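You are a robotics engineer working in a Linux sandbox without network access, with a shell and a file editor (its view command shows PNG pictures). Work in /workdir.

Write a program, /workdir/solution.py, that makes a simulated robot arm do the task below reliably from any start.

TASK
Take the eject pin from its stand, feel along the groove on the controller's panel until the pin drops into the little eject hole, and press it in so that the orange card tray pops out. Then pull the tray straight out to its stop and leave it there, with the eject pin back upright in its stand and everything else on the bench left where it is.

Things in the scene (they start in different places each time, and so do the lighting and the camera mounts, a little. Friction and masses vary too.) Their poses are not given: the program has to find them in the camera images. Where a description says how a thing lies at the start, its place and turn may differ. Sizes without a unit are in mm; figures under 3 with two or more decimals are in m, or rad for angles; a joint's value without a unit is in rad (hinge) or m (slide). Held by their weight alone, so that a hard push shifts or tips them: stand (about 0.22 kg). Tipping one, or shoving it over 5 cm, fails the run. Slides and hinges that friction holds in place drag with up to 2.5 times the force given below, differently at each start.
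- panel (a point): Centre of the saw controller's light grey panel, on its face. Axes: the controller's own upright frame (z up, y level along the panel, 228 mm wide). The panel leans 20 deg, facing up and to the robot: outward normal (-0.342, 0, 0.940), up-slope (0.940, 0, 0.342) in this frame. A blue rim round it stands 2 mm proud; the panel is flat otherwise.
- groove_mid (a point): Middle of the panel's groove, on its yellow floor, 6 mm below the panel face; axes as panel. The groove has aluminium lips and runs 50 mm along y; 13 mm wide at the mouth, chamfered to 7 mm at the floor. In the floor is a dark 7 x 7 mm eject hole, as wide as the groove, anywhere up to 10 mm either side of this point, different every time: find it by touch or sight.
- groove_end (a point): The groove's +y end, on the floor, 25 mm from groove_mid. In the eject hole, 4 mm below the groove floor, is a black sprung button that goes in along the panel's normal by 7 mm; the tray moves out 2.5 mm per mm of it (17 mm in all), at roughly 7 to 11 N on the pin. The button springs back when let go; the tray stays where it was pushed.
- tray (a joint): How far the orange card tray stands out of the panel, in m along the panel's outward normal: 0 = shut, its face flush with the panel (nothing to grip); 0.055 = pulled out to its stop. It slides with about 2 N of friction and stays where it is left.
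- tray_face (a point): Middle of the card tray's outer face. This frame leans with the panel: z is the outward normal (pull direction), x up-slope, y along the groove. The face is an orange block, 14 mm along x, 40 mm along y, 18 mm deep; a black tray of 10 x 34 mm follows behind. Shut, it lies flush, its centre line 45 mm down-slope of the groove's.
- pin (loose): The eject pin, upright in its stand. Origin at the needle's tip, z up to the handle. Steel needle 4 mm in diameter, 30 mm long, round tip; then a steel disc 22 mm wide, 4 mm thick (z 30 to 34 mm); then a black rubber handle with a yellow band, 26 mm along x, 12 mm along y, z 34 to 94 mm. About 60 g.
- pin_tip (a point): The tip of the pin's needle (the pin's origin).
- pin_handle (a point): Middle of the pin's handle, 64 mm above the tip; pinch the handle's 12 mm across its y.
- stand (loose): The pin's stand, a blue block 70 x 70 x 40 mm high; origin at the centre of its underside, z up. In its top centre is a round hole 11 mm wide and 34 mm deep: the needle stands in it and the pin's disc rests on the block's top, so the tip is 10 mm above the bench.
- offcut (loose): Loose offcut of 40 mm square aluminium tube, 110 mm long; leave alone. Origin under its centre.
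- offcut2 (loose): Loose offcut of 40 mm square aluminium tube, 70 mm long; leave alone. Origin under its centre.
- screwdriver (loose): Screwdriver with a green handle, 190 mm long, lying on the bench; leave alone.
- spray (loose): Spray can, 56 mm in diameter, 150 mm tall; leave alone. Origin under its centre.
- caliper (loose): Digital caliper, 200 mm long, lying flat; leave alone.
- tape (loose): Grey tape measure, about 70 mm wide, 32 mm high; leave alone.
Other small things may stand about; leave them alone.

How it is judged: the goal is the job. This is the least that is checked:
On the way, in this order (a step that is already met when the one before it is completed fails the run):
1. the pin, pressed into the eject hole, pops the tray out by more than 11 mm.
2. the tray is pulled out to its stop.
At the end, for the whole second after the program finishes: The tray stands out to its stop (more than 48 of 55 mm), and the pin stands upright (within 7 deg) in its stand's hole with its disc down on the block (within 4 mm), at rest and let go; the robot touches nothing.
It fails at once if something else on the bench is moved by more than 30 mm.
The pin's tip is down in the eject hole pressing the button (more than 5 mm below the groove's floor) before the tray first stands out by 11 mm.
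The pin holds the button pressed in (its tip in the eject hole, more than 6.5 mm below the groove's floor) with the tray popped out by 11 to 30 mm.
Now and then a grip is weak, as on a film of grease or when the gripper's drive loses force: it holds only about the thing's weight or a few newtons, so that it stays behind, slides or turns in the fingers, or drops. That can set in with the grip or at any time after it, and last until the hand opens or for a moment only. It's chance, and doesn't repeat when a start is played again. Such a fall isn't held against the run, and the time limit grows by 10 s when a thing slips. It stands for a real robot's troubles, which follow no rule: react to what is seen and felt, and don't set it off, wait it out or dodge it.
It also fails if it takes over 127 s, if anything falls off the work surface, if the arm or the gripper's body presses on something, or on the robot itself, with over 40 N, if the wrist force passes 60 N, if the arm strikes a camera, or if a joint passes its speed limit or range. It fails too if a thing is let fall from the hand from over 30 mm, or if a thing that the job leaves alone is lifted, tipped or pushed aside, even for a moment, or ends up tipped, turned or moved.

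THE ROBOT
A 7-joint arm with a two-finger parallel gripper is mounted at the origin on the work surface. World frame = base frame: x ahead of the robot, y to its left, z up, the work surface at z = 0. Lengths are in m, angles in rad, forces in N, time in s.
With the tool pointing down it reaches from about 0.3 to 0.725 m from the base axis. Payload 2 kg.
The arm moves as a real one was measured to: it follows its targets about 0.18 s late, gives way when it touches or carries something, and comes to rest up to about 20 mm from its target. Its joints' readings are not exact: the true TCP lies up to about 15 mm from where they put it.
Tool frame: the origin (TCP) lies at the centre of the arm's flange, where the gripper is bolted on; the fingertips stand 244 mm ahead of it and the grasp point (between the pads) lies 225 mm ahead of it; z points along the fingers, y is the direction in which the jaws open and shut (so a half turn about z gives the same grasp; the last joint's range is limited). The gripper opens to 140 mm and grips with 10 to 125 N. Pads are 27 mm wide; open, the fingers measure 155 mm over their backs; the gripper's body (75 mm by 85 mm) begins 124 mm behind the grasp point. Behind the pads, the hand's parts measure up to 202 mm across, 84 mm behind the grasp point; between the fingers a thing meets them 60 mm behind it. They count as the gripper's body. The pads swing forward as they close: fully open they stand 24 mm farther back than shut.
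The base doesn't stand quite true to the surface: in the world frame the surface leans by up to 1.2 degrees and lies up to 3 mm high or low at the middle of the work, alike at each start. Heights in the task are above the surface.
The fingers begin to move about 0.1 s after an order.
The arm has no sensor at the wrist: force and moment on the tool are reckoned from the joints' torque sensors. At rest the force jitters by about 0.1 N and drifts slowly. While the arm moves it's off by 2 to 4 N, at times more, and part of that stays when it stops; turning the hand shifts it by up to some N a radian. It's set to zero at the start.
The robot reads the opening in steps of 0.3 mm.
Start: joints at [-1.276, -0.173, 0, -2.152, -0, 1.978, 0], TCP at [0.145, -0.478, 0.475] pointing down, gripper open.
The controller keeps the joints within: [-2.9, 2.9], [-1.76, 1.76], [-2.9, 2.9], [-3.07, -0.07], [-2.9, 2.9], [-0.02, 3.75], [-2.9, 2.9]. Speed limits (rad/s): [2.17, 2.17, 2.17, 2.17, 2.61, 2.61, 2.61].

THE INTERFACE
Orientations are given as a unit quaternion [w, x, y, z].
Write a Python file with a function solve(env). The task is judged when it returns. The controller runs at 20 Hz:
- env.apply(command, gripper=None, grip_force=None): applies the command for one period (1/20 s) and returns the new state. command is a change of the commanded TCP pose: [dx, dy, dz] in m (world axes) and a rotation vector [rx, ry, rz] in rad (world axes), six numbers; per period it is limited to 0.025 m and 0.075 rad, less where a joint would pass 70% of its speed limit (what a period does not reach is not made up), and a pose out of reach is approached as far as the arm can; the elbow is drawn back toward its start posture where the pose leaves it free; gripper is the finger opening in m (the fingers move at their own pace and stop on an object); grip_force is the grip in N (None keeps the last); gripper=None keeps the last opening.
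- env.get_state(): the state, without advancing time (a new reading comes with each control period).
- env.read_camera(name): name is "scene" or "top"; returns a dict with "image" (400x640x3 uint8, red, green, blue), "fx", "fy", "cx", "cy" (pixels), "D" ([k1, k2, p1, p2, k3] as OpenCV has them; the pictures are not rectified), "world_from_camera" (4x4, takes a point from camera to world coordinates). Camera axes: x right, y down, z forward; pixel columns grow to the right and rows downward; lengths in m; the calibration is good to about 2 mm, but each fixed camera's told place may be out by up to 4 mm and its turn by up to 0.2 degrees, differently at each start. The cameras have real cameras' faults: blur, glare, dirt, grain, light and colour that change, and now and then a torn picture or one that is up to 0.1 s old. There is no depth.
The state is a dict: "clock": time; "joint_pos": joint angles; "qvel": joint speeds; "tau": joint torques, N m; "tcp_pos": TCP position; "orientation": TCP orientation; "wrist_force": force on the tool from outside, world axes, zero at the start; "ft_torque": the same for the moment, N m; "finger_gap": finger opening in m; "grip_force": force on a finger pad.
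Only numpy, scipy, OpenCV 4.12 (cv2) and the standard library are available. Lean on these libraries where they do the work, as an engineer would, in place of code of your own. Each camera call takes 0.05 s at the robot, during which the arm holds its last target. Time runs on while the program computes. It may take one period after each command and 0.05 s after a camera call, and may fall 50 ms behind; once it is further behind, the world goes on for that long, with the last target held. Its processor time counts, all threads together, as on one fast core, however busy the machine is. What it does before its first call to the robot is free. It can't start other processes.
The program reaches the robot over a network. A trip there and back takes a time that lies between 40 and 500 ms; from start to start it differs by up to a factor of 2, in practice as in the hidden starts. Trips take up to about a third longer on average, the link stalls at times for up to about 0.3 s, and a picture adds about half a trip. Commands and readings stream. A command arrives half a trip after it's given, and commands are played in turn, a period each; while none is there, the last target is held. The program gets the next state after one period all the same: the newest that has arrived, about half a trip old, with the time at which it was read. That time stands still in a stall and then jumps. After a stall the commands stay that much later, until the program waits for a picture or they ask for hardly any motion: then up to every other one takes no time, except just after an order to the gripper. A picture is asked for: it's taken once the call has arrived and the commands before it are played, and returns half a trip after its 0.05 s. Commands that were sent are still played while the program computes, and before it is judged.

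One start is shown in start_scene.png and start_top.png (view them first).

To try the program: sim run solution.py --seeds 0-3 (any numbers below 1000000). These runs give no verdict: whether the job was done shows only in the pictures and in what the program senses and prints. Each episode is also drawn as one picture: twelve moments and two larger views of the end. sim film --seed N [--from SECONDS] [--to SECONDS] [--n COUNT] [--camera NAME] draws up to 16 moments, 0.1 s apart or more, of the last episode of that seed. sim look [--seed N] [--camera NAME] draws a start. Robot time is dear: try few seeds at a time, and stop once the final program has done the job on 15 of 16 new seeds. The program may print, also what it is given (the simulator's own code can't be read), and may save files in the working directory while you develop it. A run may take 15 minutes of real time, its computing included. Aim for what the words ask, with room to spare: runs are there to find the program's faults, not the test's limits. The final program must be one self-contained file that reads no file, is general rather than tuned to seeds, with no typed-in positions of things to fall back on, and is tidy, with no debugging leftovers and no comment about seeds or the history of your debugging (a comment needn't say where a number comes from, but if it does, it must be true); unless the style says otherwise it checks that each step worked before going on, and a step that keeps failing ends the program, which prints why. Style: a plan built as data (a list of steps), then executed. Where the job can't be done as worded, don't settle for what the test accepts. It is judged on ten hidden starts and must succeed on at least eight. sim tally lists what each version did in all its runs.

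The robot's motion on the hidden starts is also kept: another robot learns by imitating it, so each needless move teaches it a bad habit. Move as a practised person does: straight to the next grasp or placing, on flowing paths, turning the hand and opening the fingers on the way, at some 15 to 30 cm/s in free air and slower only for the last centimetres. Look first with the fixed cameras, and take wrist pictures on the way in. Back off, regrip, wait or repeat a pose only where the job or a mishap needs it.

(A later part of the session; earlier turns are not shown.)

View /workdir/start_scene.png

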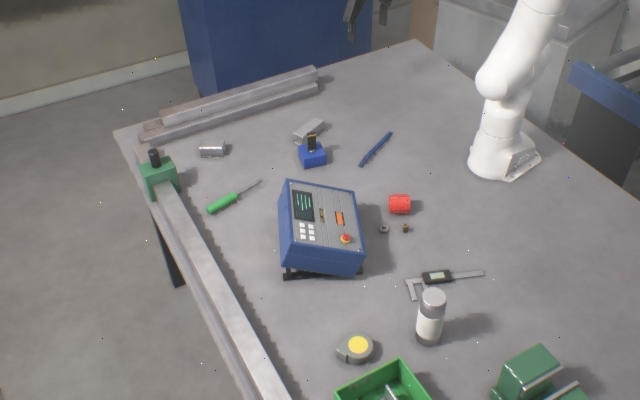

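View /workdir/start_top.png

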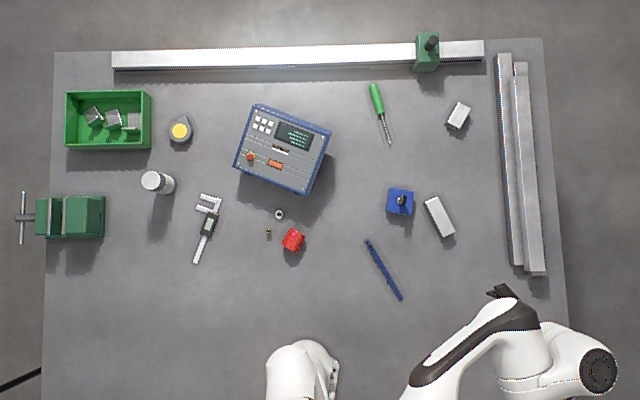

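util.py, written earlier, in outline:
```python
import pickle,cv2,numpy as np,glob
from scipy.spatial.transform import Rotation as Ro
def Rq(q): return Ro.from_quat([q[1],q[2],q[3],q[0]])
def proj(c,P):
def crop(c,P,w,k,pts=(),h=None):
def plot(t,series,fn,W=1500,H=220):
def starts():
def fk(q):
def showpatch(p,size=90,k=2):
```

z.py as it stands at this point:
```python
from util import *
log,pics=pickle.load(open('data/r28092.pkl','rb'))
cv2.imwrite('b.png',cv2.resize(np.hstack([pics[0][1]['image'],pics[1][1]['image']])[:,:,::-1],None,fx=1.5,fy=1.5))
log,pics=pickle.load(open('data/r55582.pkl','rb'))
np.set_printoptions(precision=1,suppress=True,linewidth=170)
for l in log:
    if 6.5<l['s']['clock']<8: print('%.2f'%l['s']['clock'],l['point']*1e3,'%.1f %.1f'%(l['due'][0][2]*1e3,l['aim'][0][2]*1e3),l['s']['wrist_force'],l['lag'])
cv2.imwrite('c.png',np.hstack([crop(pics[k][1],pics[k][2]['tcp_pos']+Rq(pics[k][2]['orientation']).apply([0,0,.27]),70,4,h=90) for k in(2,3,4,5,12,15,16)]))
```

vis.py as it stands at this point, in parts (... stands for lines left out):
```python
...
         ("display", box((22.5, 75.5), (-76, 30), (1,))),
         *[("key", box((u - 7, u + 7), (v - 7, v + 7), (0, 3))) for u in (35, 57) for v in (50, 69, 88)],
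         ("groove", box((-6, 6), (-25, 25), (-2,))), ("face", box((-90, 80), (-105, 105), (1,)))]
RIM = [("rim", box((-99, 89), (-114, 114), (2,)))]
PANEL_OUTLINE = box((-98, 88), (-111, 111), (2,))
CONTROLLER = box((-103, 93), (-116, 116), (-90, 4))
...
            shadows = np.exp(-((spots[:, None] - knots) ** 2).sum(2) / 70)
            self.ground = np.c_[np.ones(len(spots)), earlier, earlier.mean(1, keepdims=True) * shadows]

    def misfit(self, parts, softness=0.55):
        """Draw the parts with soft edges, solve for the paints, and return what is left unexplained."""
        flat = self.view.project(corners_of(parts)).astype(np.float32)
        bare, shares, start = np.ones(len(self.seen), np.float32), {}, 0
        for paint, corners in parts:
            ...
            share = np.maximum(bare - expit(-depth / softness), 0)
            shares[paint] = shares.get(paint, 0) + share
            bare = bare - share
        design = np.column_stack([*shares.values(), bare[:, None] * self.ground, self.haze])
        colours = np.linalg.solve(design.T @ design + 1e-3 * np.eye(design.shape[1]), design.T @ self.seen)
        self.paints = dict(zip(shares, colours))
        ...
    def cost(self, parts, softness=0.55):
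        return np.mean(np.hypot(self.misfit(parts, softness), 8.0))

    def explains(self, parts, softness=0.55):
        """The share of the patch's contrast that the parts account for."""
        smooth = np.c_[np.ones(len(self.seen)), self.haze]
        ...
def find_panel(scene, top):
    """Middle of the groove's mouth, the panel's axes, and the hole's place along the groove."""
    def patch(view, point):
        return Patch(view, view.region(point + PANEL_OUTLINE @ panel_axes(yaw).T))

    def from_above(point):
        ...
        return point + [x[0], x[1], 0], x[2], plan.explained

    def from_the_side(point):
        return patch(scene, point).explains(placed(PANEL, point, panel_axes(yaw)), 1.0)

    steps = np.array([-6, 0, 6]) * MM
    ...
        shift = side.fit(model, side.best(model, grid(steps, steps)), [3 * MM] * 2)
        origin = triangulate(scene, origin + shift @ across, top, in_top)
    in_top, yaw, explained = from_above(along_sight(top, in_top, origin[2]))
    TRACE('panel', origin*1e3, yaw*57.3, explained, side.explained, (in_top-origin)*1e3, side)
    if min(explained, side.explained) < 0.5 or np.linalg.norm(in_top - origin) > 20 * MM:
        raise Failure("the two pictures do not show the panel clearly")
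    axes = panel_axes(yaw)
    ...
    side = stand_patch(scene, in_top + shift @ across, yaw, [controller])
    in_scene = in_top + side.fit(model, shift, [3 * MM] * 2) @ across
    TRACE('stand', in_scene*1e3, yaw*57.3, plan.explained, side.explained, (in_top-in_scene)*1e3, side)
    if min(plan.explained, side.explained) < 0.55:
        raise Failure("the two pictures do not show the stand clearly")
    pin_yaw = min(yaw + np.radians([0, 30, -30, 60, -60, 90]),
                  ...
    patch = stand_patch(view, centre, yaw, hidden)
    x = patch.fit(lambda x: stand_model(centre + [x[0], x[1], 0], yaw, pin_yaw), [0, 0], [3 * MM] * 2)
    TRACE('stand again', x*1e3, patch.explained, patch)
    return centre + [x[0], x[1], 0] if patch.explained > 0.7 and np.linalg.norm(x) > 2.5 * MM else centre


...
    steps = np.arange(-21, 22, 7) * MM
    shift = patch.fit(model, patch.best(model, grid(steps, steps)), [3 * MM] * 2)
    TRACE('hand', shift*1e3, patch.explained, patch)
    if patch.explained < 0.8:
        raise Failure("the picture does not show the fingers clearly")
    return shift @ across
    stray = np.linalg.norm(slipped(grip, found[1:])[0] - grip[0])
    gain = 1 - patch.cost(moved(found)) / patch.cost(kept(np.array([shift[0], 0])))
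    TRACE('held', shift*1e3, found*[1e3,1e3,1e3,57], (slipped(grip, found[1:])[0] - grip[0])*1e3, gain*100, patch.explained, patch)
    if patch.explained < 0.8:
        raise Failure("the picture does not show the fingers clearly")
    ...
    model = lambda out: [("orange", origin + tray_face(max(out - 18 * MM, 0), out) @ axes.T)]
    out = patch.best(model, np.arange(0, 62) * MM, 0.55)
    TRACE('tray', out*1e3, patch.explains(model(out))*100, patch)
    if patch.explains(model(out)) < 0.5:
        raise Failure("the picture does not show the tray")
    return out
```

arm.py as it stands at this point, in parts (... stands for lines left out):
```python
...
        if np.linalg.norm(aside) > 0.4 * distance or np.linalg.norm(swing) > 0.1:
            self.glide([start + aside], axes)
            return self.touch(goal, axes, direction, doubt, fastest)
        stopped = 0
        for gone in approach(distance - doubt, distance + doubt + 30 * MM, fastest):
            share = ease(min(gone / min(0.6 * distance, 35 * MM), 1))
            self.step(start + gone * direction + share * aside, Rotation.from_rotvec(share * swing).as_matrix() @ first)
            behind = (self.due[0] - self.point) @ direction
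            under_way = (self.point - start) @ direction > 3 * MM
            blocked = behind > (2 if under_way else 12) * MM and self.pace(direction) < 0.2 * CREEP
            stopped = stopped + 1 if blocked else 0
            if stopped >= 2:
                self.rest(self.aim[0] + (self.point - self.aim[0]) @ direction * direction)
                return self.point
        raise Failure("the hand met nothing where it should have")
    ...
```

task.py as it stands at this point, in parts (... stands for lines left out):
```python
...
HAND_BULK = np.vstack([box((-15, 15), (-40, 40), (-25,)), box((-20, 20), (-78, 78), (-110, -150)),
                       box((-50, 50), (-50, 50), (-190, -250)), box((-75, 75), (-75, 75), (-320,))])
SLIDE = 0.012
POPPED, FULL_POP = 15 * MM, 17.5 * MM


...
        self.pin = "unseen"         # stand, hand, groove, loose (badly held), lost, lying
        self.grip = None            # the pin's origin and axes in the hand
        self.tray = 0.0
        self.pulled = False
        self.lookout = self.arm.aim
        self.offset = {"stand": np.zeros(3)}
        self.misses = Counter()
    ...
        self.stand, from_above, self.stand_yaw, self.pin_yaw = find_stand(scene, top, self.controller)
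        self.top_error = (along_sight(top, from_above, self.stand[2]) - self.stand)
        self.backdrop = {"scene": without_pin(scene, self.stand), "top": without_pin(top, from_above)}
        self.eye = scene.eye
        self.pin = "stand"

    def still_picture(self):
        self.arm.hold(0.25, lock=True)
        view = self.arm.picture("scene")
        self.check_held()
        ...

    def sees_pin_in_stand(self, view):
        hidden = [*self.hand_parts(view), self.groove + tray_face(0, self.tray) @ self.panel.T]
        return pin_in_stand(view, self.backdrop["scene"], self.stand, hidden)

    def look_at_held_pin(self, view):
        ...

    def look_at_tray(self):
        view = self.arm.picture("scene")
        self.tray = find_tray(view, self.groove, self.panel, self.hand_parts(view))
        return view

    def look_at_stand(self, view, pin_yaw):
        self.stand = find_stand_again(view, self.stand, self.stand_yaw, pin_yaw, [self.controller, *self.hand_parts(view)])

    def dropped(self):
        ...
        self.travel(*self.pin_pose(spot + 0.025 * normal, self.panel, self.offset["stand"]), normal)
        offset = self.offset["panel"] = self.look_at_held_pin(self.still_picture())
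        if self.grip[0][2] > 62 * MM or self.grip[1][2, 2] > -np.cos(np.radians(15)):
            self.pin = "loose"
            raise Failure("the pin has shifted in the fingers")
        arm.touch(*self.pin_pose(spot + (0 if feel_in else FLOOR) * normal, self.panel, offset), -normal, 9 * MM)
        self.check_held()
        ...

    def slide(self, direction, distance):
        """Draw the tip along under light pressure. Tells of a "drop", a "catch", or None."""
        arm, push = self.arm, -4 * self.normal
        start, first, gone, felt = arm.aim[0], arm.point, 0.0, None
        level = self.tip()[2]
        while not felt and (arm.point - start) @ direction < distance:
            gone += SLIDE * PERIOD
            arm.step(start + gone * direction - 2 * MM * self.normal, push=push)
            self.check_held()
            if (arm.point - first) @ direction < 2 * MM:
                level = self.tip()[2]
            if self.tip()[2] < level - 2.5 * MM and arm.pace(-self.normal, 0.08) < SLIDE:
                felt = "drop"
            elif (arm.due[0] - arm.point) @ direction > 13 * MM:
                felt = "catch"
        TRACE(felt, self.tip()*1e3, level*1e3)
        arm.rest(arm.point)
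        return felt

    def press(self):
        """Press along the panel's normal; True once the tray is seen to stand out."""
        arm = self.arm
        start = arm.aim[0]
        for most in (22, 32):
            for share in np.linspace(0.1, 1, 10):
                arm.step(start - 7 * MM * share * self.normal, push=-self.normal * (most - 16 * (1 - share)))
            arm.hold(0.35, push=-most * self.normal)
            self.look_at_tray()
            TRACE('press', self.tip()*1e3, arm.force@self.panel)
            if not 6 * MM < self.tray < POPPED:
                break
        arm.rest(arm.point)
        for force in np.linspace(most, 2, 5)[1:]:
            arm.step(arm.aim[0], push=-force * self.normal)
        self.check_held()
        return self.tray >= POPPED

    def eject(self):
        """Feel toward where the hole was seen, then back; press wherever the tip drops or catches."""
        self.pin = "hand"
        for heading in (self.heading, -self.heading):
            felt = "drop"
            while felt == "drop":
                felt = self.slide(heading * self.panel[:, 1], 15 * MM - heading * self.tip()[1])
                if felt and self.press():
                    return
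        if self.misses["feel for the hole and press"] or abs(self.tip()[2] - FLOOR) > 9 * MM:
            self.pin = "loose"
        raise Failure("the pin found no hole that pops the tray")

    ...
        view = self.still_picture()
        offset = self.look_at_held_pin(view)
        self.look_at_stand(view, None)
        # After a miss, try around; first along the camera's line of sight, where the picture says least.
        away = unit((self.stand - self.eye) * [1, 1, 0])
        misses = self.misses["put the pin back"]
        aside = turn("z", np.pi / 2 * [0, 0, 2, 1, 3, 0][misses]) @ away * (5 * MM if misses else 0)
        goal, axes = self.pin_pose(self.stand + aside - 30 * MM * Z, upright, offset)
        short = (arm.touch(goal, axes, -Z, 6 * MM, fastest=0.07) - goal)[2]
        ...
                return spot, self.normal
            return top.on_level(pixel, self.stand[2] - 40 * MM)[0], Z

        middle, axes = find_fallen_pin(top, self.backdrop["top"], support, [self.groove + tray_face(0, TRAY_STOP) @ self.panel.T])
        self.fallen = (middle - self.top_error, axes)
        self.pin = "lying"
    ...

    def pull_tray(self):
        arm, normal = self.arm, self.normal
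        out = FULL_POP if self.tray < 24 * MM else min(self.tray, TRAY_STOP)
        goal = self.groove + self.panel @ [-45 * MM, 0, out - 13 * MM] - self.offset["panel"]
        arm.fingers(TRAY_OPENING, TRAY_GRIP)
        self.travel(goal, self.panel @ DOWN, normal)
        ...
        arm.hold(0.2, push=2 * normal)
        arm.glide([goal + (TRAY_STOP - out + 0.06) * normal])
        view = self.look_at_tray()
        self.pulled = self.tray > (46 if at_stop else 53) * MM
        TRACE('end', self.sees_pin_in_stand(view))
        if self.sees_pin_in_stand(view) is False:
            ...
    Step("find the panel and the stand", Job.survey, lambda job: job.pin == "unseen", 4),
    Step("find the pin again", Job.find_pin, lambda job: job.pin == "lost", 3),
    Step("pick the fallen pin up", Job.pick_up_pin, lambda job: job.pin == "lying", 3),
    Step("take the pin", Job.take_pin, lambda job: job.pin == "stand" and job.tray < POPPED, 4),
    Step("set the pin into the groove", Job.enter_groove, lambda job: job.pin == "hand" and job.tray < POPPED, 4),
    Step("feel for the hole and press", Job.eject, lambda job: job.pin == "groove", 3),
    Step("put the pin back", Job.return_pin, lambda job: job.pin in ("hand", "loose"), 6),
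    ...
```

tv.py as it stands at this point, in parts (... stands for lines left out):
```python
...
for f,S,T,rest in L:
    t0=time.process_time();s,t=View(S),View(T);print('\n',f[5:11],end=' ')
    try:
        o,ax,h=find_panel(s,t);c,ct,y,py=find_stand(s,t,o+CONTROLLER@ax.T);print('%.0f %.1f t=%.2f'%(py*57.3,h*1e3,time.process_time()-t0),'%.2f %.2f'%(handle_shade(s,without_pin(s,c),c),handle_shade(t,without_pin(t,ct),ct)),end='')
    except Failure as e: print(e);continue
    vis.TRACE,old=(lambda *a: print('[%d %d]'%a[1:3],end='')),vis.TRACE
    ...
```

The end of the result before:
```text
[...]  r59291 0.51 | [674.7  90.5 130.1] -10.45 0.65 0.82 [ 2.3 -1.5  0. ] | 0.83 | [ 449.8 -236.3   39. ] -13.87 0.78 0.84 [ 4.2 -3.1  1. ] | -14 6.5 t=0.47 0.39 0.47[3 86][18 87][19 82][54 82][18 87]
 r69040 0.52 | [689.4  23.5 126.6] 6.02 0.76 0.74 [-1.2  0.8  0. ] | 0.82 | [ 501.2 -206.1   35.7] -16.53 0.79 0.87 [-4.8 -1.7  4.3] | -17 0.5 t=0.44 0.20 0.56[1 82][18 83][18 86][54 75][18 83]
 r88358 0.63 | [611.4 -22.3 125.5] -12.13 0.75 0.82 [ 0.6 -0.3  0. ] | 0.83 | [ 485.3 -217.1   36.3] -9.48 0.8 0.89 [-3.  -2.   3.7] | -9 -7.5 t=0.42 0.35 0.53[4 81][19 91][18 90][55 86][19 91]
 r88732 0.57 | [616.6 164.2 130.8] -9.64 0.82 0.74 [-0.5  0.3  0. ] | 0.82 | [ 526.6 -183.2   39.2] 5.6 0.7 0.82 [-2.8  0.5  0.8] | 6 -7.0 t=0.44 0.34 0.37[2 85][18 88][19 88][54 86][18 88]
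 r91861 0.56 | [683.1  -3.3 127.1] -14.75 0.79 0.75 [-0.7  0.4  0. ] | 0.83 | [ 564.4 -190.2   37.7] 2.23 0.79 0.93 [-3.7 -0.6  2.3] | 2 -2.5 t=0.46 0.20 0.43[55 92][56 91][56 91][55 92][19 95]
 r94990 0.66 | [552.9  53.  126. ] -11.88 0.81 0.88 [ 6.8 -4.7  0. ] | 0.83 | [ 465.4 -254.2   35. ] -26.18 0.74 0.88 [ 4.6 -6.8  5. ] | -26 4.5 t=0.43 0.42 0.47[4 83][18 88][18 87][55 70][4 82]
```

```bash
cd /workdir; cat > z.py <<'E'
from util import *
from vis import *
np.set_printoptions(precision=2,suppress=True,linewidth=200)
p=pickle.load(open('data/r28092.pkl','rb'))[1];s,t=View(p[1][1]),View(p[0][1])
c,yaw=spot(t,.13,placed(PANEL + RIM, 0, panel_axes(0)), np.radians(np.arange(-42, 43, 6)));print(c*1e3,yaw*57.3)
pa=Patch(t,t.region(c+PANEL_OUTLINE@panel_axes(yaw).T));x=pa.fit(lambda x:placed(PANEL,c+[x[0],x[1],0],panel_axes(x[2])),[0,0,yaw],[.003,.003,.03]);print(x*[1e3,1e3,57],pa.explained);A=[showpatch(pa,100,4)];c=c+[x[0],x[1],0];yaw=x[2]
for h in np.arange(.06,.22,.008):
    q=along_sight(t,c,h);pa=Patch(s,s.region(q+PANEL_OUTLINE@panel_axes(yaw).T));print('%.3f %.2f'%(h,pa.explains(placed(PANEL,q,panel_axes(yaw)),1.)))
    if .115<h<.135:A.append(showpatch(pa,100,4))
cv2.imwrite('a.png',np.hstack(A))
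for cam in('scene','top'):
    I=[cv2.resize(cv2.imread(f)[60:330,140:500],None,fx=.9,fy=.9) for f in sorted(glob.glob('looks/%s*'%cam))]
    cv2.imwrite(cam[0]+'.png',np.vstack([np.hstack(I[i:i+6]) for i in range(0,36,6)]))
E
python3 z.py
```

View /workdir/a.png

View /workdir/s.png

View /workdir/t.png

```text
[590.  76. 130.] -18.001325905069514
[ -0.15  -0.49 -18.87] 0.4480974708817169
0.060 0.42
0.068 0.31
0.076 0.15
0.084 0.07
0.092 0.04
0.100 0.05
0.108 0.13
0.116 0.25
0.124 0.39
0.132 0.35
0.140 0.23
0.148 0.11
0.156 0.05
0.164 0.03
0.172 0.04
0.180 0.05
0.188 0.07
0.196 0.07
0.204 0.06
0.212 0.04
```

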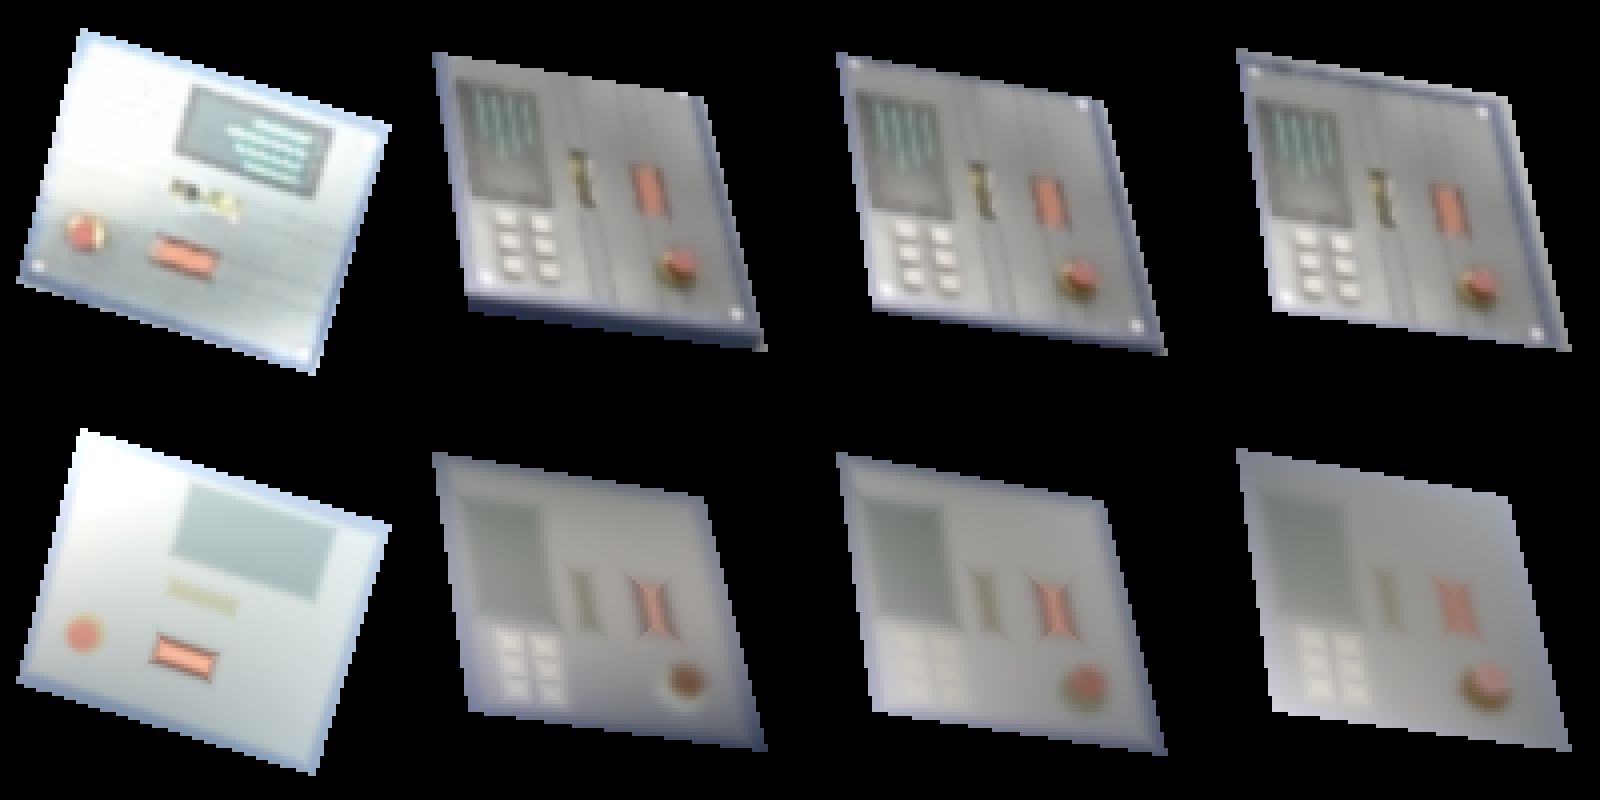

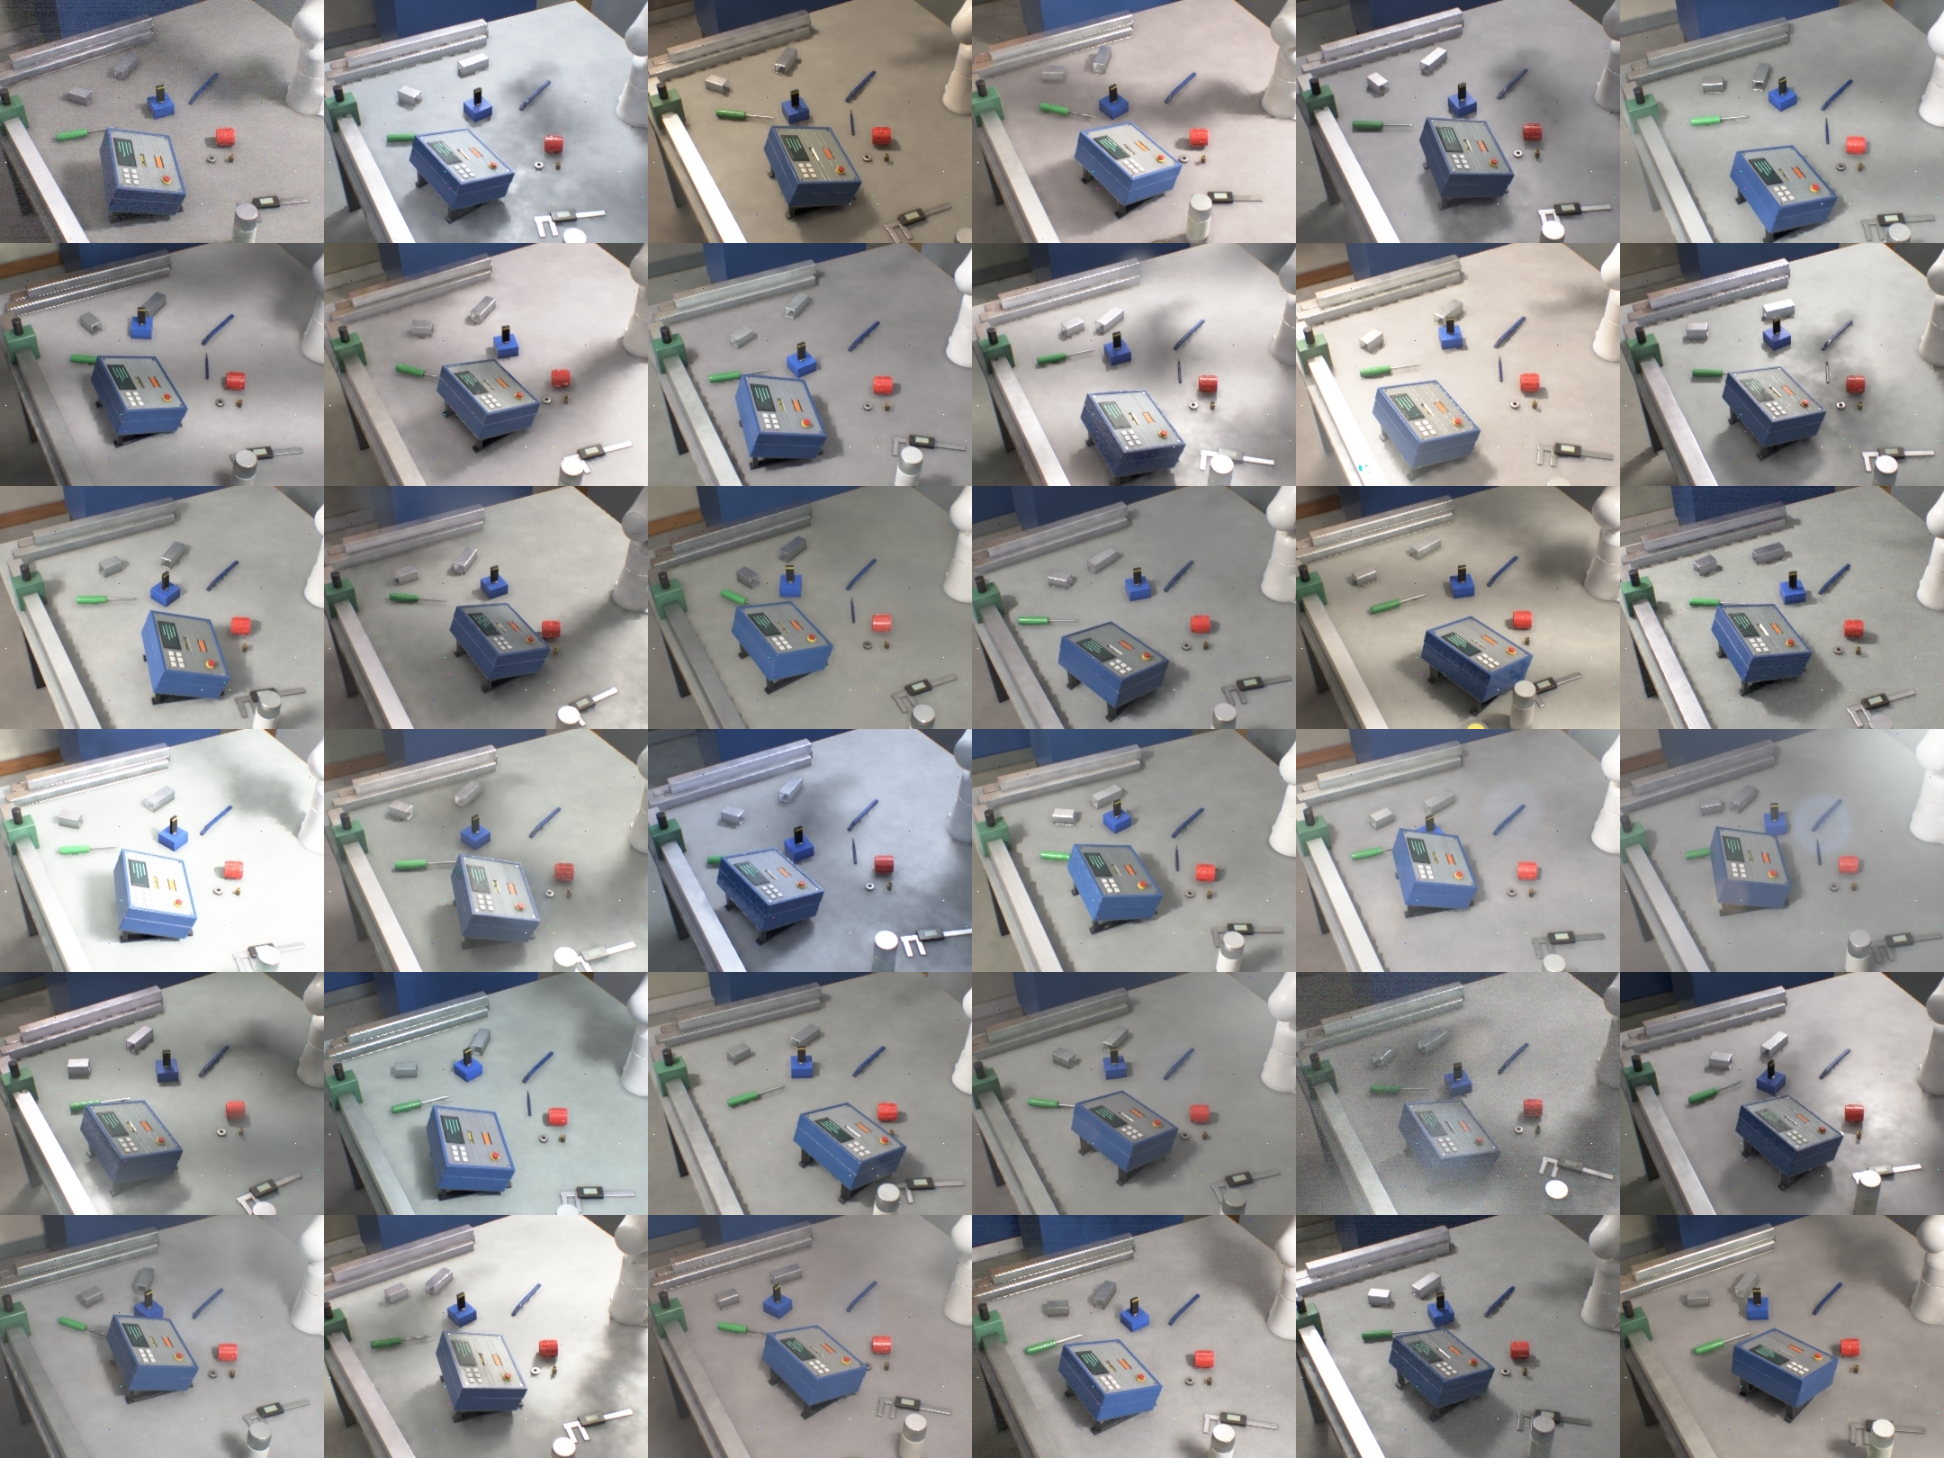

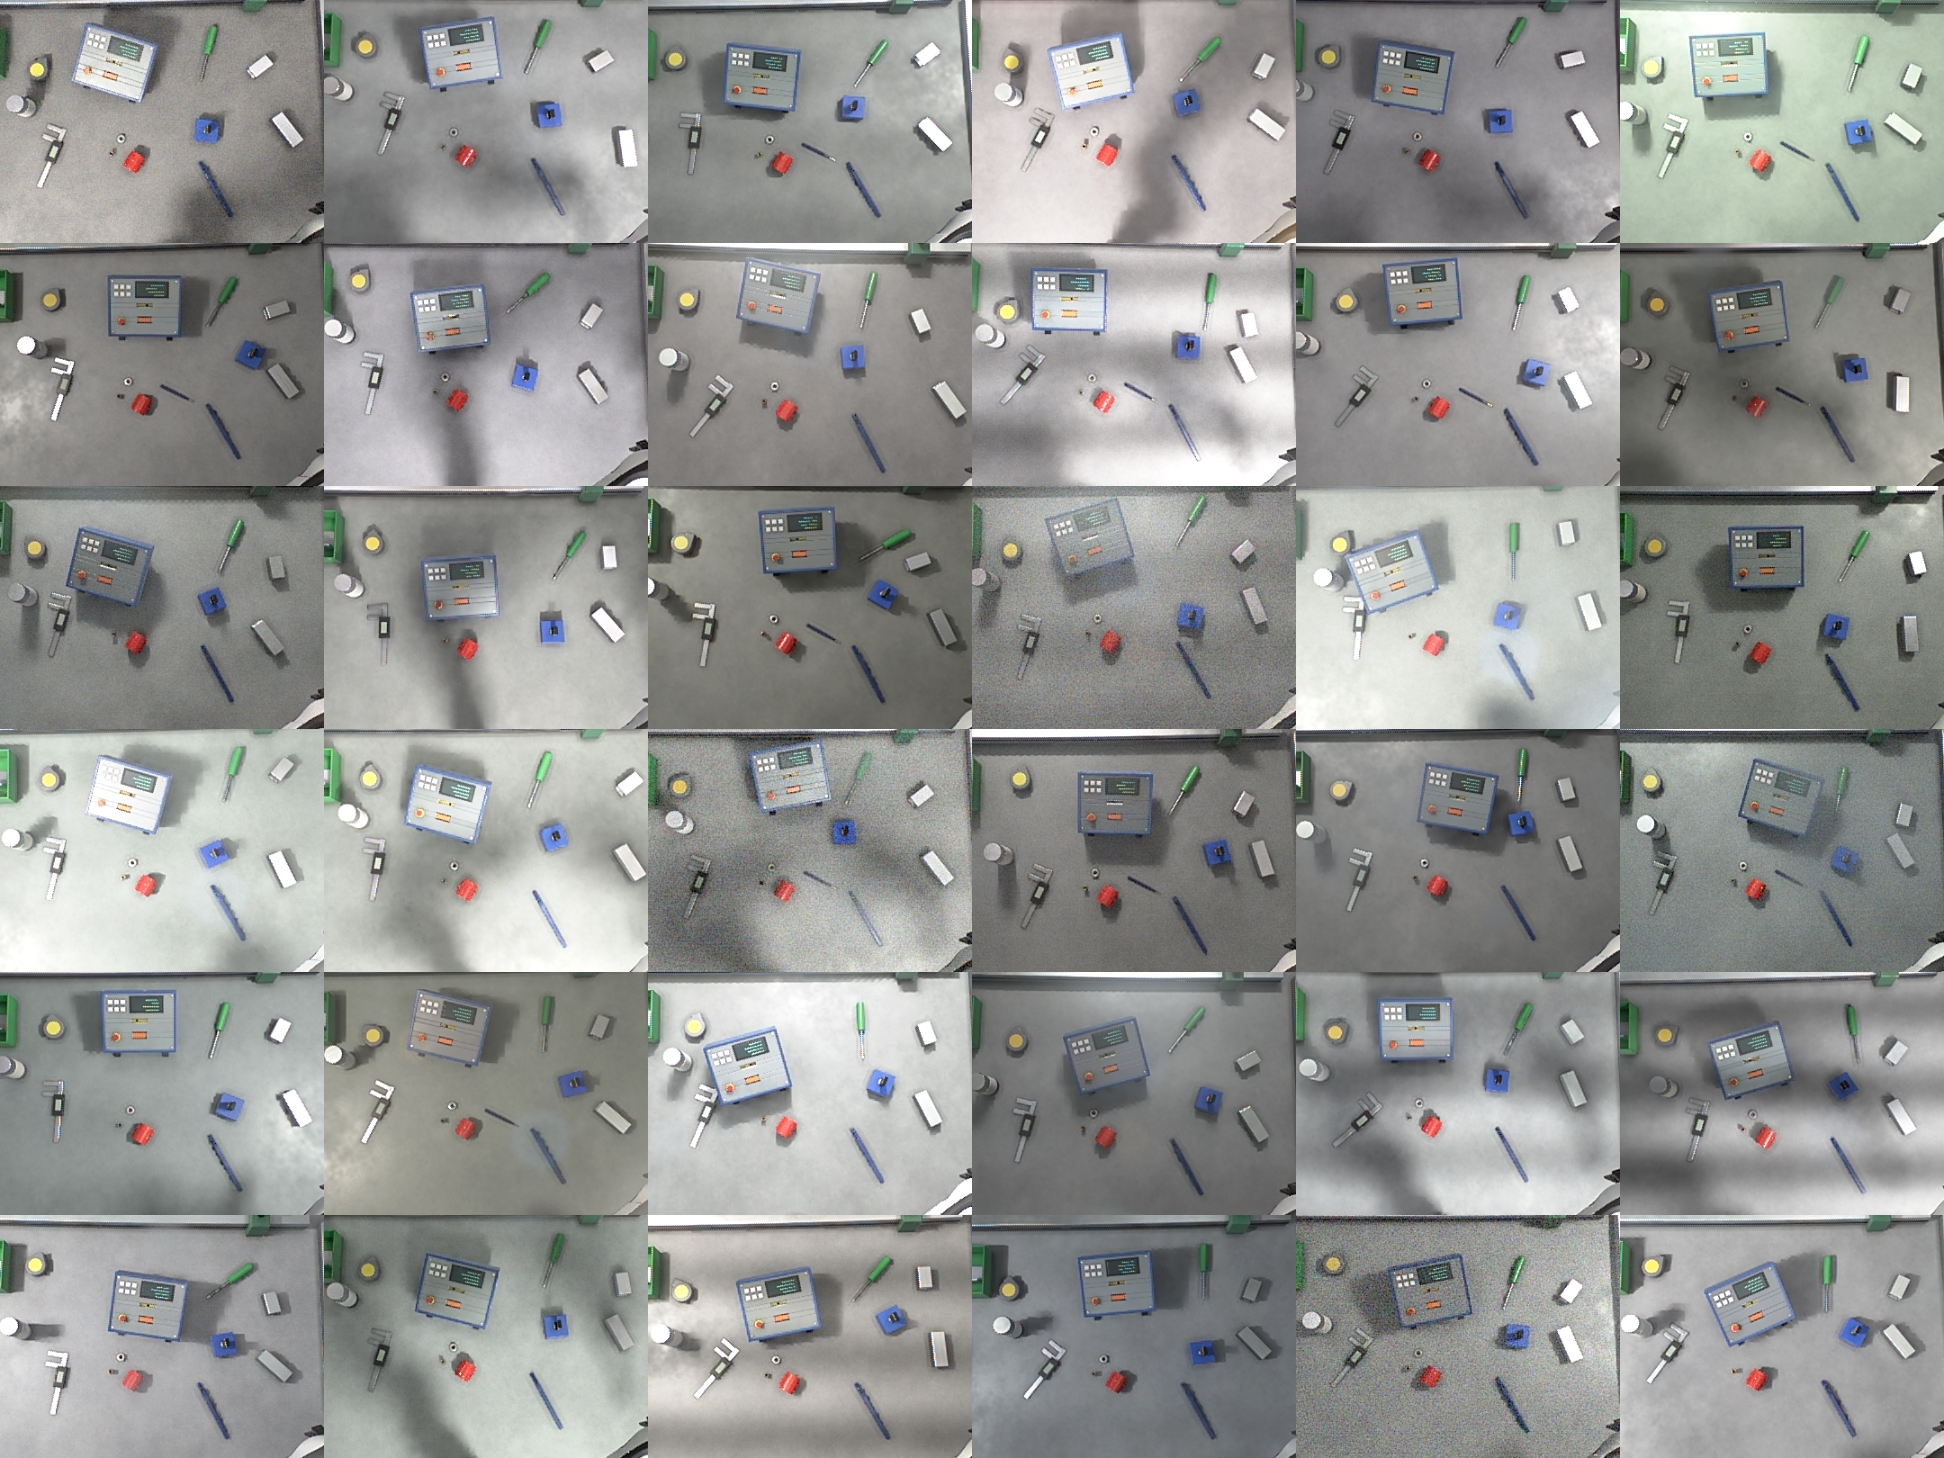

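```bash
cd /workdir; python3 - <<'E'
s=open('vis.py').read()
a=s.index('    def misfit(');b=s.index('        flat = self.view')
s=s[:a]+'''    def draw(self, parts, softness):
        """Each paint's share of each pixel, with soft edges, and the share left bare."""
'''+s[b:]
s=s.replace('''        design = np.column_stack''','''        return shares, bare

    def misfit(self, parts, softness=0.55):
        """Draw the parts, solve for the paints, and return what is left unexplained."""
        shares, bare = self.draw(parts, softness)
        design = np.column_stack''')
a=s.index('    def explains(');b=s.index('    def best(')
s=s[:a]+'''    def contrast(self, colours):
        smooth = np.c_[np.ones(len(colours)), self.haze]
        return ((colours - smooth @ np.linalg.lstsq(smooth, colours, rcond=None)[0]) @ self.mix).ravel()

    def explains(self, parts):
        """The share of the patch's contrast that the parts account for."""
        return 1 - np.sum(self.misfit(parts) ** 2) / np.sum(self.contrast(self.seen) ** 2)

    def likeness(self, parts, softness=0.55):
        """Correlation of the patch with the parts in their usual colours."""
        shares, _ = self.draw(parts, softness)
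        expected = sum(np.outer(share, COLOURS[paint]) for paint, share in shares.items())
        return unit(self.contrast(expected)) @ unit(self.contrast(self.seen))

'''+s[b:]
s=s.replace("Patch(view, view.region(point + PANEL_OUTLINE @ panel_axes(yaw).T))","Patch(view, view.region(point + PANEL_OUTLINE @ panel_axes(yaw).T), brightness=0.5)")
s=s.replace("patch(scene, point).explains(placed(PANEL, point, panel_axes(yaw)), 1.0)","patch(scene, point).likeness(placed(PANEL + RIM, point, panel_axes(yaw)), 1.0)")
s=s.replace('RIM = [("rim", box((-99, 89), (-114, 114), (2,)))]','RIM = [("rim", box((-99, 89), (-114, 114), (2,)))]')
s=s.replace('''        shares, _ = self.draw(parts, softness)
        expected = sum(np.outer(share, COLOURS[paint]) for paint, share in shares.items())''','''        shares, bare = self.draw(parts, softness)
        expected = sum(np.outer(share, COLOURS[paint]) for paint, share in shares.items()) / (1.001 - bare[:, None])''')
s=s.replace("min(explained, side.explained) < 0.5 or","min(explained, side.explained, from_the_side(origin)) < 0.3 or").replace("explained, side.explained, (in_top-origin)","explained, side.explained, from_the_side(origin), (in_top-origin)")
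s=s.replace("min(plan.explained, side.explained) < 0.55","min(plan.explained, side.explained) < 0.35").replace("patch.explained < 0.8:","patch.explained < 0.6:").replace("patch.explained > 0.7 and","patch.explained > 0.6 and").replace("if patch.explains(model(out)) < 0.5:","if patch.explains(model(out)) < 0.35:")
open('vis.py','w').write(s)

s=open('arm.py').read()
a=s.index("        stopped = 0\n");b=s.index("            share = ease(min(gone")
s=s[:a]+'''        resistance, stopped = [-self.force @ direction], 0
        for gone in approach(distance - doubt, distance + doubt + 35 * MM, fastest):
'''+s[b:]
a=s.index("            behind = (self.due");b=s.index("                self.rest(self.aim[0] + (self.point")
s=s[:a]+'''            resistance.append(-self.force @ direction)
            # A stall of the link stops the arm too, but without a force and not for long.
            held_up = (self.due[0] - self.point) @ direction > 2 * MM and self.pace(direction) < 0.2 * CREEP
            stopped = stopped + 1 if held_up else 0
            if stopped >= 14 or (stopped >= 2 and min(resistance[-2:]) > np.median(resistance) + 3):
'''+s[b:]
open('arm.py','w').write(s)

s=open('task.py').read()
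s=s.replace('''        self.eye = scene.eye
''','''        self.eye = scene.eye
        # Halfway between the black handle and nothing, as each camera shows it through its glare.
        self.dark_below = {"scene": (1 + handle_shade(scene, self.backdrop["scene"], self.stand)) / 2,
                           "top": (1 + darkness(top, from_above)) / 2}
''')
s=s.replace('''(1 + darkness(top, from_above)) / 2''','''0.7''')
s=s.replace('''        # Halfway between the black handle and nothing, as each camera shows it through its glare.
        self.dark_below = {"scene": (1 + handle_shade(scene, self.backdrop["scene"], self.stand)) / 2,
                           "top": 0.7}
''','''        self.pin_shade = handle_shade(scene, self.backdrop["scene"], self.stand)
''')
s=s.replace('''        return pin_in_stand(view, self.backdrop["scene"], self.stand, hidden)''','''        shade = handle_shade(view, self.backdrop["scene"], self.stand, hidden)
        TRACE('shade', shade, self.pin_shade)
        return None if shade is None else bool(shade < (1 + self.pin_shade) / 2)''')
s=s.replace('find_fallen_pin(top, self.backdrop["top"], support','find_fallen_pin(top, self.backdrop["top"], 0.7, support')
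s=s.replace('find_tray(view, self.groove','find_tray(view, self.backdrop["scene"], self.groove')
s=s.replace('''        self.stand = find_stand_again(view, self.stand, self.stand_yaw, pin_yaw, [self.controller, *self.hand_parts(view)])''','''        """After a mishap the stand may have been nudged."""
        if self.misses:
            hidden = [self.controller, *self.hand_parts(view)]
            self.stand = find_stand_again(view, self.stand, self.stand_yaw, pin_yaw, hidden)''')
s=s.replace("start + gone * direction - 2 * MM * self.normal","start + gone * direction - 1.5 * MM * self.normal").replace("-4 * self.normal","-3.5 * self.normal").replace("@ direction > 13 * MM","@ direction > 17 * MM")
a=s.index("    def press(");b=s.index("    def eject(")
s=s[:a]+'''    def press(self):
        """Press along the panel's normal, harder if the tray comes only part way; True once it stands out."""
        arm, start, force = self.arm, self.arm.aim[0], 4.0
        for most in (22, 29):
            before = self.tray
            for force in np.linspace(force, most, 10):
                arm.step(start - 7 * MM * min(force / 22, 1) * self.normal, push=-force * self.normal)
            arm.hold(0.35, push=-most * self.normal)
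            self.look_at_tray()
            TRACE('press', self.tip()*1e3, arm.force@self.panel)
            self.popped = self.tray >= POPPED
            if self.popped or self.tray < max(before, 4 * MM) + 3 * MM:
                break
        if self.popped and not self.dropped():
            # The tip at the bottom of the hole tells just where the hand is on the panel.
            error = self.tip() - [0, self.hole, PRESSED]
            self.offset["panel"] = self.offset["panel"] - self.panel @ np.clip(error, -8 * MM, 8 * MM)
        arm.rest(arm.point)
        for force in np.linspace(force, 2, 5)[1:]:
            arm.step(arm.aim[0], push=-force * self.normal)
        self.check_held()
        return self.popped

'''+s[b:]
s=s.replace("POPPED, FULL_POP","PRESSED = -18 * MM\nPOPPED, FULL_POP",1).replace("        self.pulled = False\n","        self.popped = self.pulled = False\n").replace("job.tray < POPPED","not job.popped")
s=s.replace('''            self.pin = "loose"
            raise Failure("the needle missed''','''            # The tip on the stand's top tells the distance from the camera anew.
            self.pin = "loose"
            sight = self.stand - self.eye
            self.offset["stand"] -= sight / sight[2] * np.clip(short - 30 * MM, -8 * MM, 8 * MM)
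            raise Failure("the needle missed''')
s=s.replace('''        aside = turn("z", np.pi / 2 * [0, 0, 2, 1, 3, 0][misses]) @ away * (5 * MM if misses else 0)''','''        aside = turn("z", np.pi / 2 * [0, 0, 0, 2, 1, 3][misses]) @ away * (5 * MM if misses > 1 else 0)''').replace("# After a miss, try around","# After two misses, try around")
s=s.replace('''        self.pulled = self.tray >''','''        self.popped = self.tray > 9 * MM
        self.pulled = self.tray >''')
s=s.replace("out = FULL_POP if self.tray < 24 * MM else min(self.tray, TRAY_STOP)","out = min(self.tray - 1 * MM, FULL_POP if self.tray < 24 * MM else TRAY_STOP)").replace("0, out - 13 * MM]","0, max(out - 13 * MM, 3 * MM)]")
open('task.py','w').write(s)
E
sed -i 's/handle_shade(t,without_pin(t,ct),ct)/0/' tv.py; OMP_NUM_THREADS=1 OPENBLAS_NUM_THREADS=1 python3 tv.py | cut -c1-230
cat > tl.py <<'E'
from util import *
import vis
from vis import *
c=starts()[4][2][0];np.set_printoptions(precision=0,suppress=True)
vis.TRACE=lambda *a:print('%.2f'%a[1],end=' ')
A=[]
for f in sorted(glob.glob('looks/top*')):
    t=View(dict(c,image=cv2.imread(f)[:,:,::-1].copy()));print(f[-7:-4],end=' ')
    o,y=spot(t,.13,placed(PANEL + RIM, 0, panel_axes(0)), np.radians(np.arange(-42, 43, 6)))
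    s,ys=spot(t, 0.04, stand_model(np.zeros(3), 0, 0), np.radians(np.arange(-40, 46, 15)), [o+CONTROLLER@panel_axes(y).T])
    print(o*1e3,'%.0f'%(y*57.3),s*1e3,'%.0f'%(ys*57.3))
E
python3 tl.py
```

```text

 g0_881 0.57 | [670.9  59.  137.2] -17.14 0.8 0.87 0.89 [ 6.4 -4.   0. ] | 0.82 | [ 445.7 -187.8   42.8] -34.08 0.79 0.82 [ 7.1 -0.9 -2.8] | -34 8.5 t=0.45 0.37 0.00
 g2_264 0.56 | [699.6  42.4 130.8] -8.36 0.8 0.83 0.89 [-2.1  1.3  0. ] | 0.84 | [ 446.9 -233.8   40.8] -24.05 0.8 0.84 [-4.1  2.9 -0.8] | -24 -2.5 t=0.43 0.36 0.00
 g3_264 0.55 | [683.   -3.4 127.2] -14.7 0.81 0.78 0.81 [-0.7  0.4  0. ] | 0.84 | [ 564.4 -190.2   37.7] 2.2 0.79 0.93 [-3.7 -0.6  2.3] | 2 -2.5 t=0.44 0.20 0.00
 g4_263 0.66 | [552.9  53.  126. ] -11.9 0.82 0.88 0.88 [ 6.9 -4.7  0. ] | 0.83 | [ 465.2 -254.2   34.9] -27.13 0.74 0.88 [ 4.6 -6.9  5.1] | -27 4.5 t=0.44 0.42 0.00
 g5_264 0.61 | [594.7 -32.5 127.8] 0.81 0.76 0.86 0.9 [ 0.2 -0.   0. ] | 0.78 | [ 452.9 -230.    37.8] -0.11 0.71 0.91 [-0.5 -1.8  2.2] | -0 -1.5 t=0.43 0.39 0.00
 g6_344 0.56 | [571.4  46.4 126.9] 1.88 0.77 0.78 0.82 [-3.9  2.5  0. ] | 0.84 | [ 468.2 -239.1   36.8] 20.96 0.78 0.91 [-5.9 -0.1  3.2] | 21 2.5 t=0.41 0.30 0.00
 g7_345 0.51 | [674.9  90.5 130.4] -10.5 0.7 0.85 0.89 [ 2.2 -1.5  0. ] | 0.83 | [ 449.8 -236.3   39. ] -13.89 0.78 0.84 [ 4.2 -3.1  1. ] | -14 6.5 t=0.44 0.39 0.00
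 g8_345 0.5 | [682.3  42.7 128.8] 14.36 0.79 0.81 0.86 [ 6.7 -4.1  0. ] | 0.82 | [ 453.9 -267.2   36.8] -31.3 0.73 0.8 [ 3.7 -4.7  3.2] | -31 9.0 t=0.44 0.34 0.00
 g9_345 0.62 | [617.1 121.1 128. ] 12.71 0.8 0.6 0.66 [-1.2  0.8  0. ] | 0.79 | [ 445.1 -269.8   38.5] -17.24 0.77 0.9 [-2.7  0.1  1.5] | -17 -3.0 t=0.43 0.18 0.00
  0.57 | [650.4 148.6 129.4] 14.29 0.79 0.79 0.85 [-5.1  3.3  0. ] | 0.82 | [ 518.  -312.3   37.3] 4.92 0.88 0.78 [-7.3  0.8  2.7] | 5 -1.0 t=0.43 0.59 0.00
 r20056 0.56 | [699.7  42.4 130.7] -8.35 0.8 0.83 0.89 [-2.1  1.3  0. ] | 0.84 | [ 446.9 -233.7   40.7] -24.05 0.8 0.84 [-4.1  2.8 -0.7] | -24 -2.5 t=0.48 0.36 0.00[18 91][19 87][18 90][18 88][18 89]
 r21103 0.61 | [594.7 -32.5 127.9] 0.81 0.76 0.86 0.9 [ 0.1 -0.   0. ] | 0.79 | [ 452.9 -230.    37.8] -0.04 0.72 0.92 [-0.6 -1.8  2.2] | -0 -1.5 t=0.44 0.39 0.00[3 82][18 81][18 81][53 70][3 82]
 r24144 0.62 | [617.1 121.1 128.1] 12.66 0.8 0.61 0.69 [-1.3  0.8  0. ] | 0.78 | [ 445.1 -269.8   38.5] -17.16 0.77 0.9 [-2.6  0.   1.5] | -17 -3.0 t=0.47 0.18 0.00[4 95][18 97][19 88][53 79][18 97]
 r25063 0.56 | [571.5  46.4 126.9] 1.88 0.77 0.78 0.82 [-4.   2.6  0. ] | 0.84 | [ 468.1 -239.2   36.6] 20.55 0.78 0.91 [-6.2 -0.1  3.4] | 21 2.5 t=0.44 0.29 0.00[19 91][19 89][19 91][19 91][19 87]
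 r28092 0.64 | [593.8  73.2 129.3] -18.94 0.52 0.61 0.67 [-3.7  2.3  0. ] | 0.68 | [ 458.1 -271.1   38.6] 0.82 0.6 0.86 [-2.8  0.   1.4] | 1 8.5 t=0.48 0.20 0.00[3 89][3 89]
 r33253 0.57 | [670.9  58.9 137.7] -17.14 0.8 0.87 0.89 [ 6.3 -3.9  0. ] | 0.82 | [ 445.7 -187.8   42.8] -34.12 0.78 0.83 [ 7.1 -0.9 -2.8] | -34 8.5 t=0.47 0.37 0.00[4 82][4 79][12 89][53 91][12 89]
 r54985 0.6 | [635.3  75.7 133.8] -10.26 0.83 0.88 0.88 [ 2.5 -1.7  0. ] | 0.82 | [ 542.4 -170.6   40.5] 21.59 0.75 0.91 [ 2.5 -0.7 -0.5] | 22 9.0 t=0.50 0.34 0.00[3 84][18 93][18 92][55 81][18 93]
 r55582 0.54 | [694.4 131.5 130.1] -9.78 0.8 0.72 0.79 [ 0.5 -0.3  0. ] | 0.83 | [ 418.9 -163.1   36.3] 20.11 0.74 0.82 [-1.  -3.1  3.7] | 20 -7.5 t=0.54 0.38 0.00[14 90][18 92][18 90][55 85][1 86]
 r59291 0.51 | [674.9  90.5 130.4] -10.5 0.7 0.85 0.89 [ 2.2 -1.5  0. ] | 0.83 | [ 449.8 -236.3   39. ] -13.87 0.78 0.84 [ 4.2 -3.1  1. ] | -14 6.5 t=0.49 0.39 0.00[3 86][18 87][18 84][54 83][18 87]
 r69040 0.52 | [689.7  23.3 126.7] 6.12 0.78 0.75 0.8 [-1.4  0.9  0. ] | 0.82 | [ 501.2 -206.1   35.7] -16.53 0.79 0.87 [-4.8 -1.7  4.3] | -17 0.5 t=0.48 0.20 0.00[1 82][18 83][18 87][54 77][18 83]
 r88358 0.63 | [611.3 -22.2 125.7] -12.19 0.78 0.84 0.89 [ 0.6 -0.3  0. ] | 0.83 | [ 485.3 -217.1   36.3] -9.48 0.8 0.89 [-3.  -2.   3.7] | -9 -7.5 t=0.44 0.35 0.00[4 80][18 91][18 90][55 86][18 91]
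 r88732 0.57 | [616.7 164.  130.9] -9.64 0.83 0.77 0.79 [-0.6  0.4  0. ] | 0.82 | [ 526.6 -183.2   39.2] 5.6 0.7 0.82 [-2.8  0.5  0.8] | 6 -7.0 t=0.48 0.34 0.00[2 86][18 90][19 89][54 88][18 90]
 r91861 0.56 | [683.   -3.4 127.3] -14.72 0.81 0.78 0.82 [-0.7  0.4  0. ] | 0.83 | [ 564.4 -190.2   37.7] 2.23 0.79 0.93 [-3.7 -0.6  2.3] | 2 -2.5 t=0.47 0.20 0.00[55 92][56 91][56 91][55 92][19 95]
 r94990 0.66 | [552.9  53.  126.1] -11.88 0.82 0.89 0.88 [ 6.9 -4.7  0. ] | 0.83 | [ 465.4 -254.2   35. ] -26.18 0.74 0.88 [ 4.6 -6.8  5. ] | -26 4.5 t=0.45 0.42 0.00[4 82][18 88][18 87][55 70][4 82]
100 0.50 0.83 [642. 116. 130.] -12 [ 438. -184.   40.] -10
101 0.59 0.83 [670.  44. 130.] 12 [ 490. -244.   40.] 5
102 0.66 0.76 [594. 116. 130.] -6 [ 514. -176.   40.] 5
103 0.53 0.84 [614. 100. 130.] 12 [ 534. -208.   40.] 20
104 0.65 0.84 [594. 108. 130.] -6 [ 470. -176.   40.] 5
105 0.55 0.82 [634. 132. 130.] 6 [ 438. -284.   40.] 20
106 0.60 0.80 [638.  20. 130.] 0 [ 502. -324.   40.] -25
107 0.56 0.83 [602.  76. 130.] 6 [ 426. -164.   40.] -10
108 0.51 0.86 [670.  68. 130.] -12 [ 494. -176.   40.] 5
109 0.60 0.82 [654. 168. 130.] 0 [ 526. -212.   40.] -10
110 0.50 0.74 [682.  76. 130.] 6 [ 446. -292.   40.] -10
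111 0.65 0.78 [606.  68. 130.] 12 [ 454. -276.   40.] 5
112 0.57 0.83 [586. 132. 130.] -12 [ 490. -200.   40.] 20
113 0.63 0.84 [522.  44. 130.] 6 [ 394. -252.   40.] 5
114 0.54 0.85 [666.   4. 130.] 6 [ 514. -276.   40.] -25
115 0.44 0.84 [674. 104. 130.] 18 [ 442. -220.   40.] -10
116 0.54 0.82 [562. 168. 130.] 24 [ 442. -200.   40.] -10
117 0.55 0.82 [614.  16. 130.] 0 [ 410. -212.   40.] -10
118 0.49 0.83 [630.  72. 130.] -12 [ 458. -204.   40.] 20
119 0.63 0.86 [602.  88. 130.] -12 [ 514. -260.   40.] 20
120 0.46 0.85 [690.  28. 130.] 12 [ 526. -148.   40.] 5
121 0.57 0.83 [606.  28. 130.] 0 [ 466. -308.   40.] 20
122 0.57 0.79 [622. -32. 130.] -12 [ 562. -244.   40.] 5
123 0.55 0.76 [622. -32. 130.] -18 [ 442. -240.   40.] -25
124 0.55 0.79 [682.  40. 130.] 0 [ 426. -256.   40.] -25
125 0.60 0.80 [662.  84. 130.] -12 [ 502. -316.   40.] 20
126 0.58 0.83 [542. 156. 130.] 18 [ 506. -268.   40.] -25
127 0.59 0.80 [574.  52. 130.] 18 [ 450. -280.   40.] -10
128 0.63 0.84 [658. 100. 130.] 6 [ 510. -164.   40.] -10
129 0.61 0.81 [562.  60. 130.] 18 [ 494. -236.   40.] 35
130 0.68 0.79 [554.   8. 130.] -6 [ 446. -240.   40.] 5
131 0.68 0.83 [602.  60. 130.] -12 [ 502. -264.   40.] 5
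132 0.65 0.79 [558.  60. 130.] 12 [ 530. -300.   40.] 35
133 0.66 0.80 [622.  20. 130.] 6 [ 418. -256.   40.] 5
134 0.62 0.78 [598.  52. 130.] 12 [ 474. -232.   40.] -10
135 0.70 0.84 [558.  64. 130.] 24 [ 486. -272.   40.] -25
```

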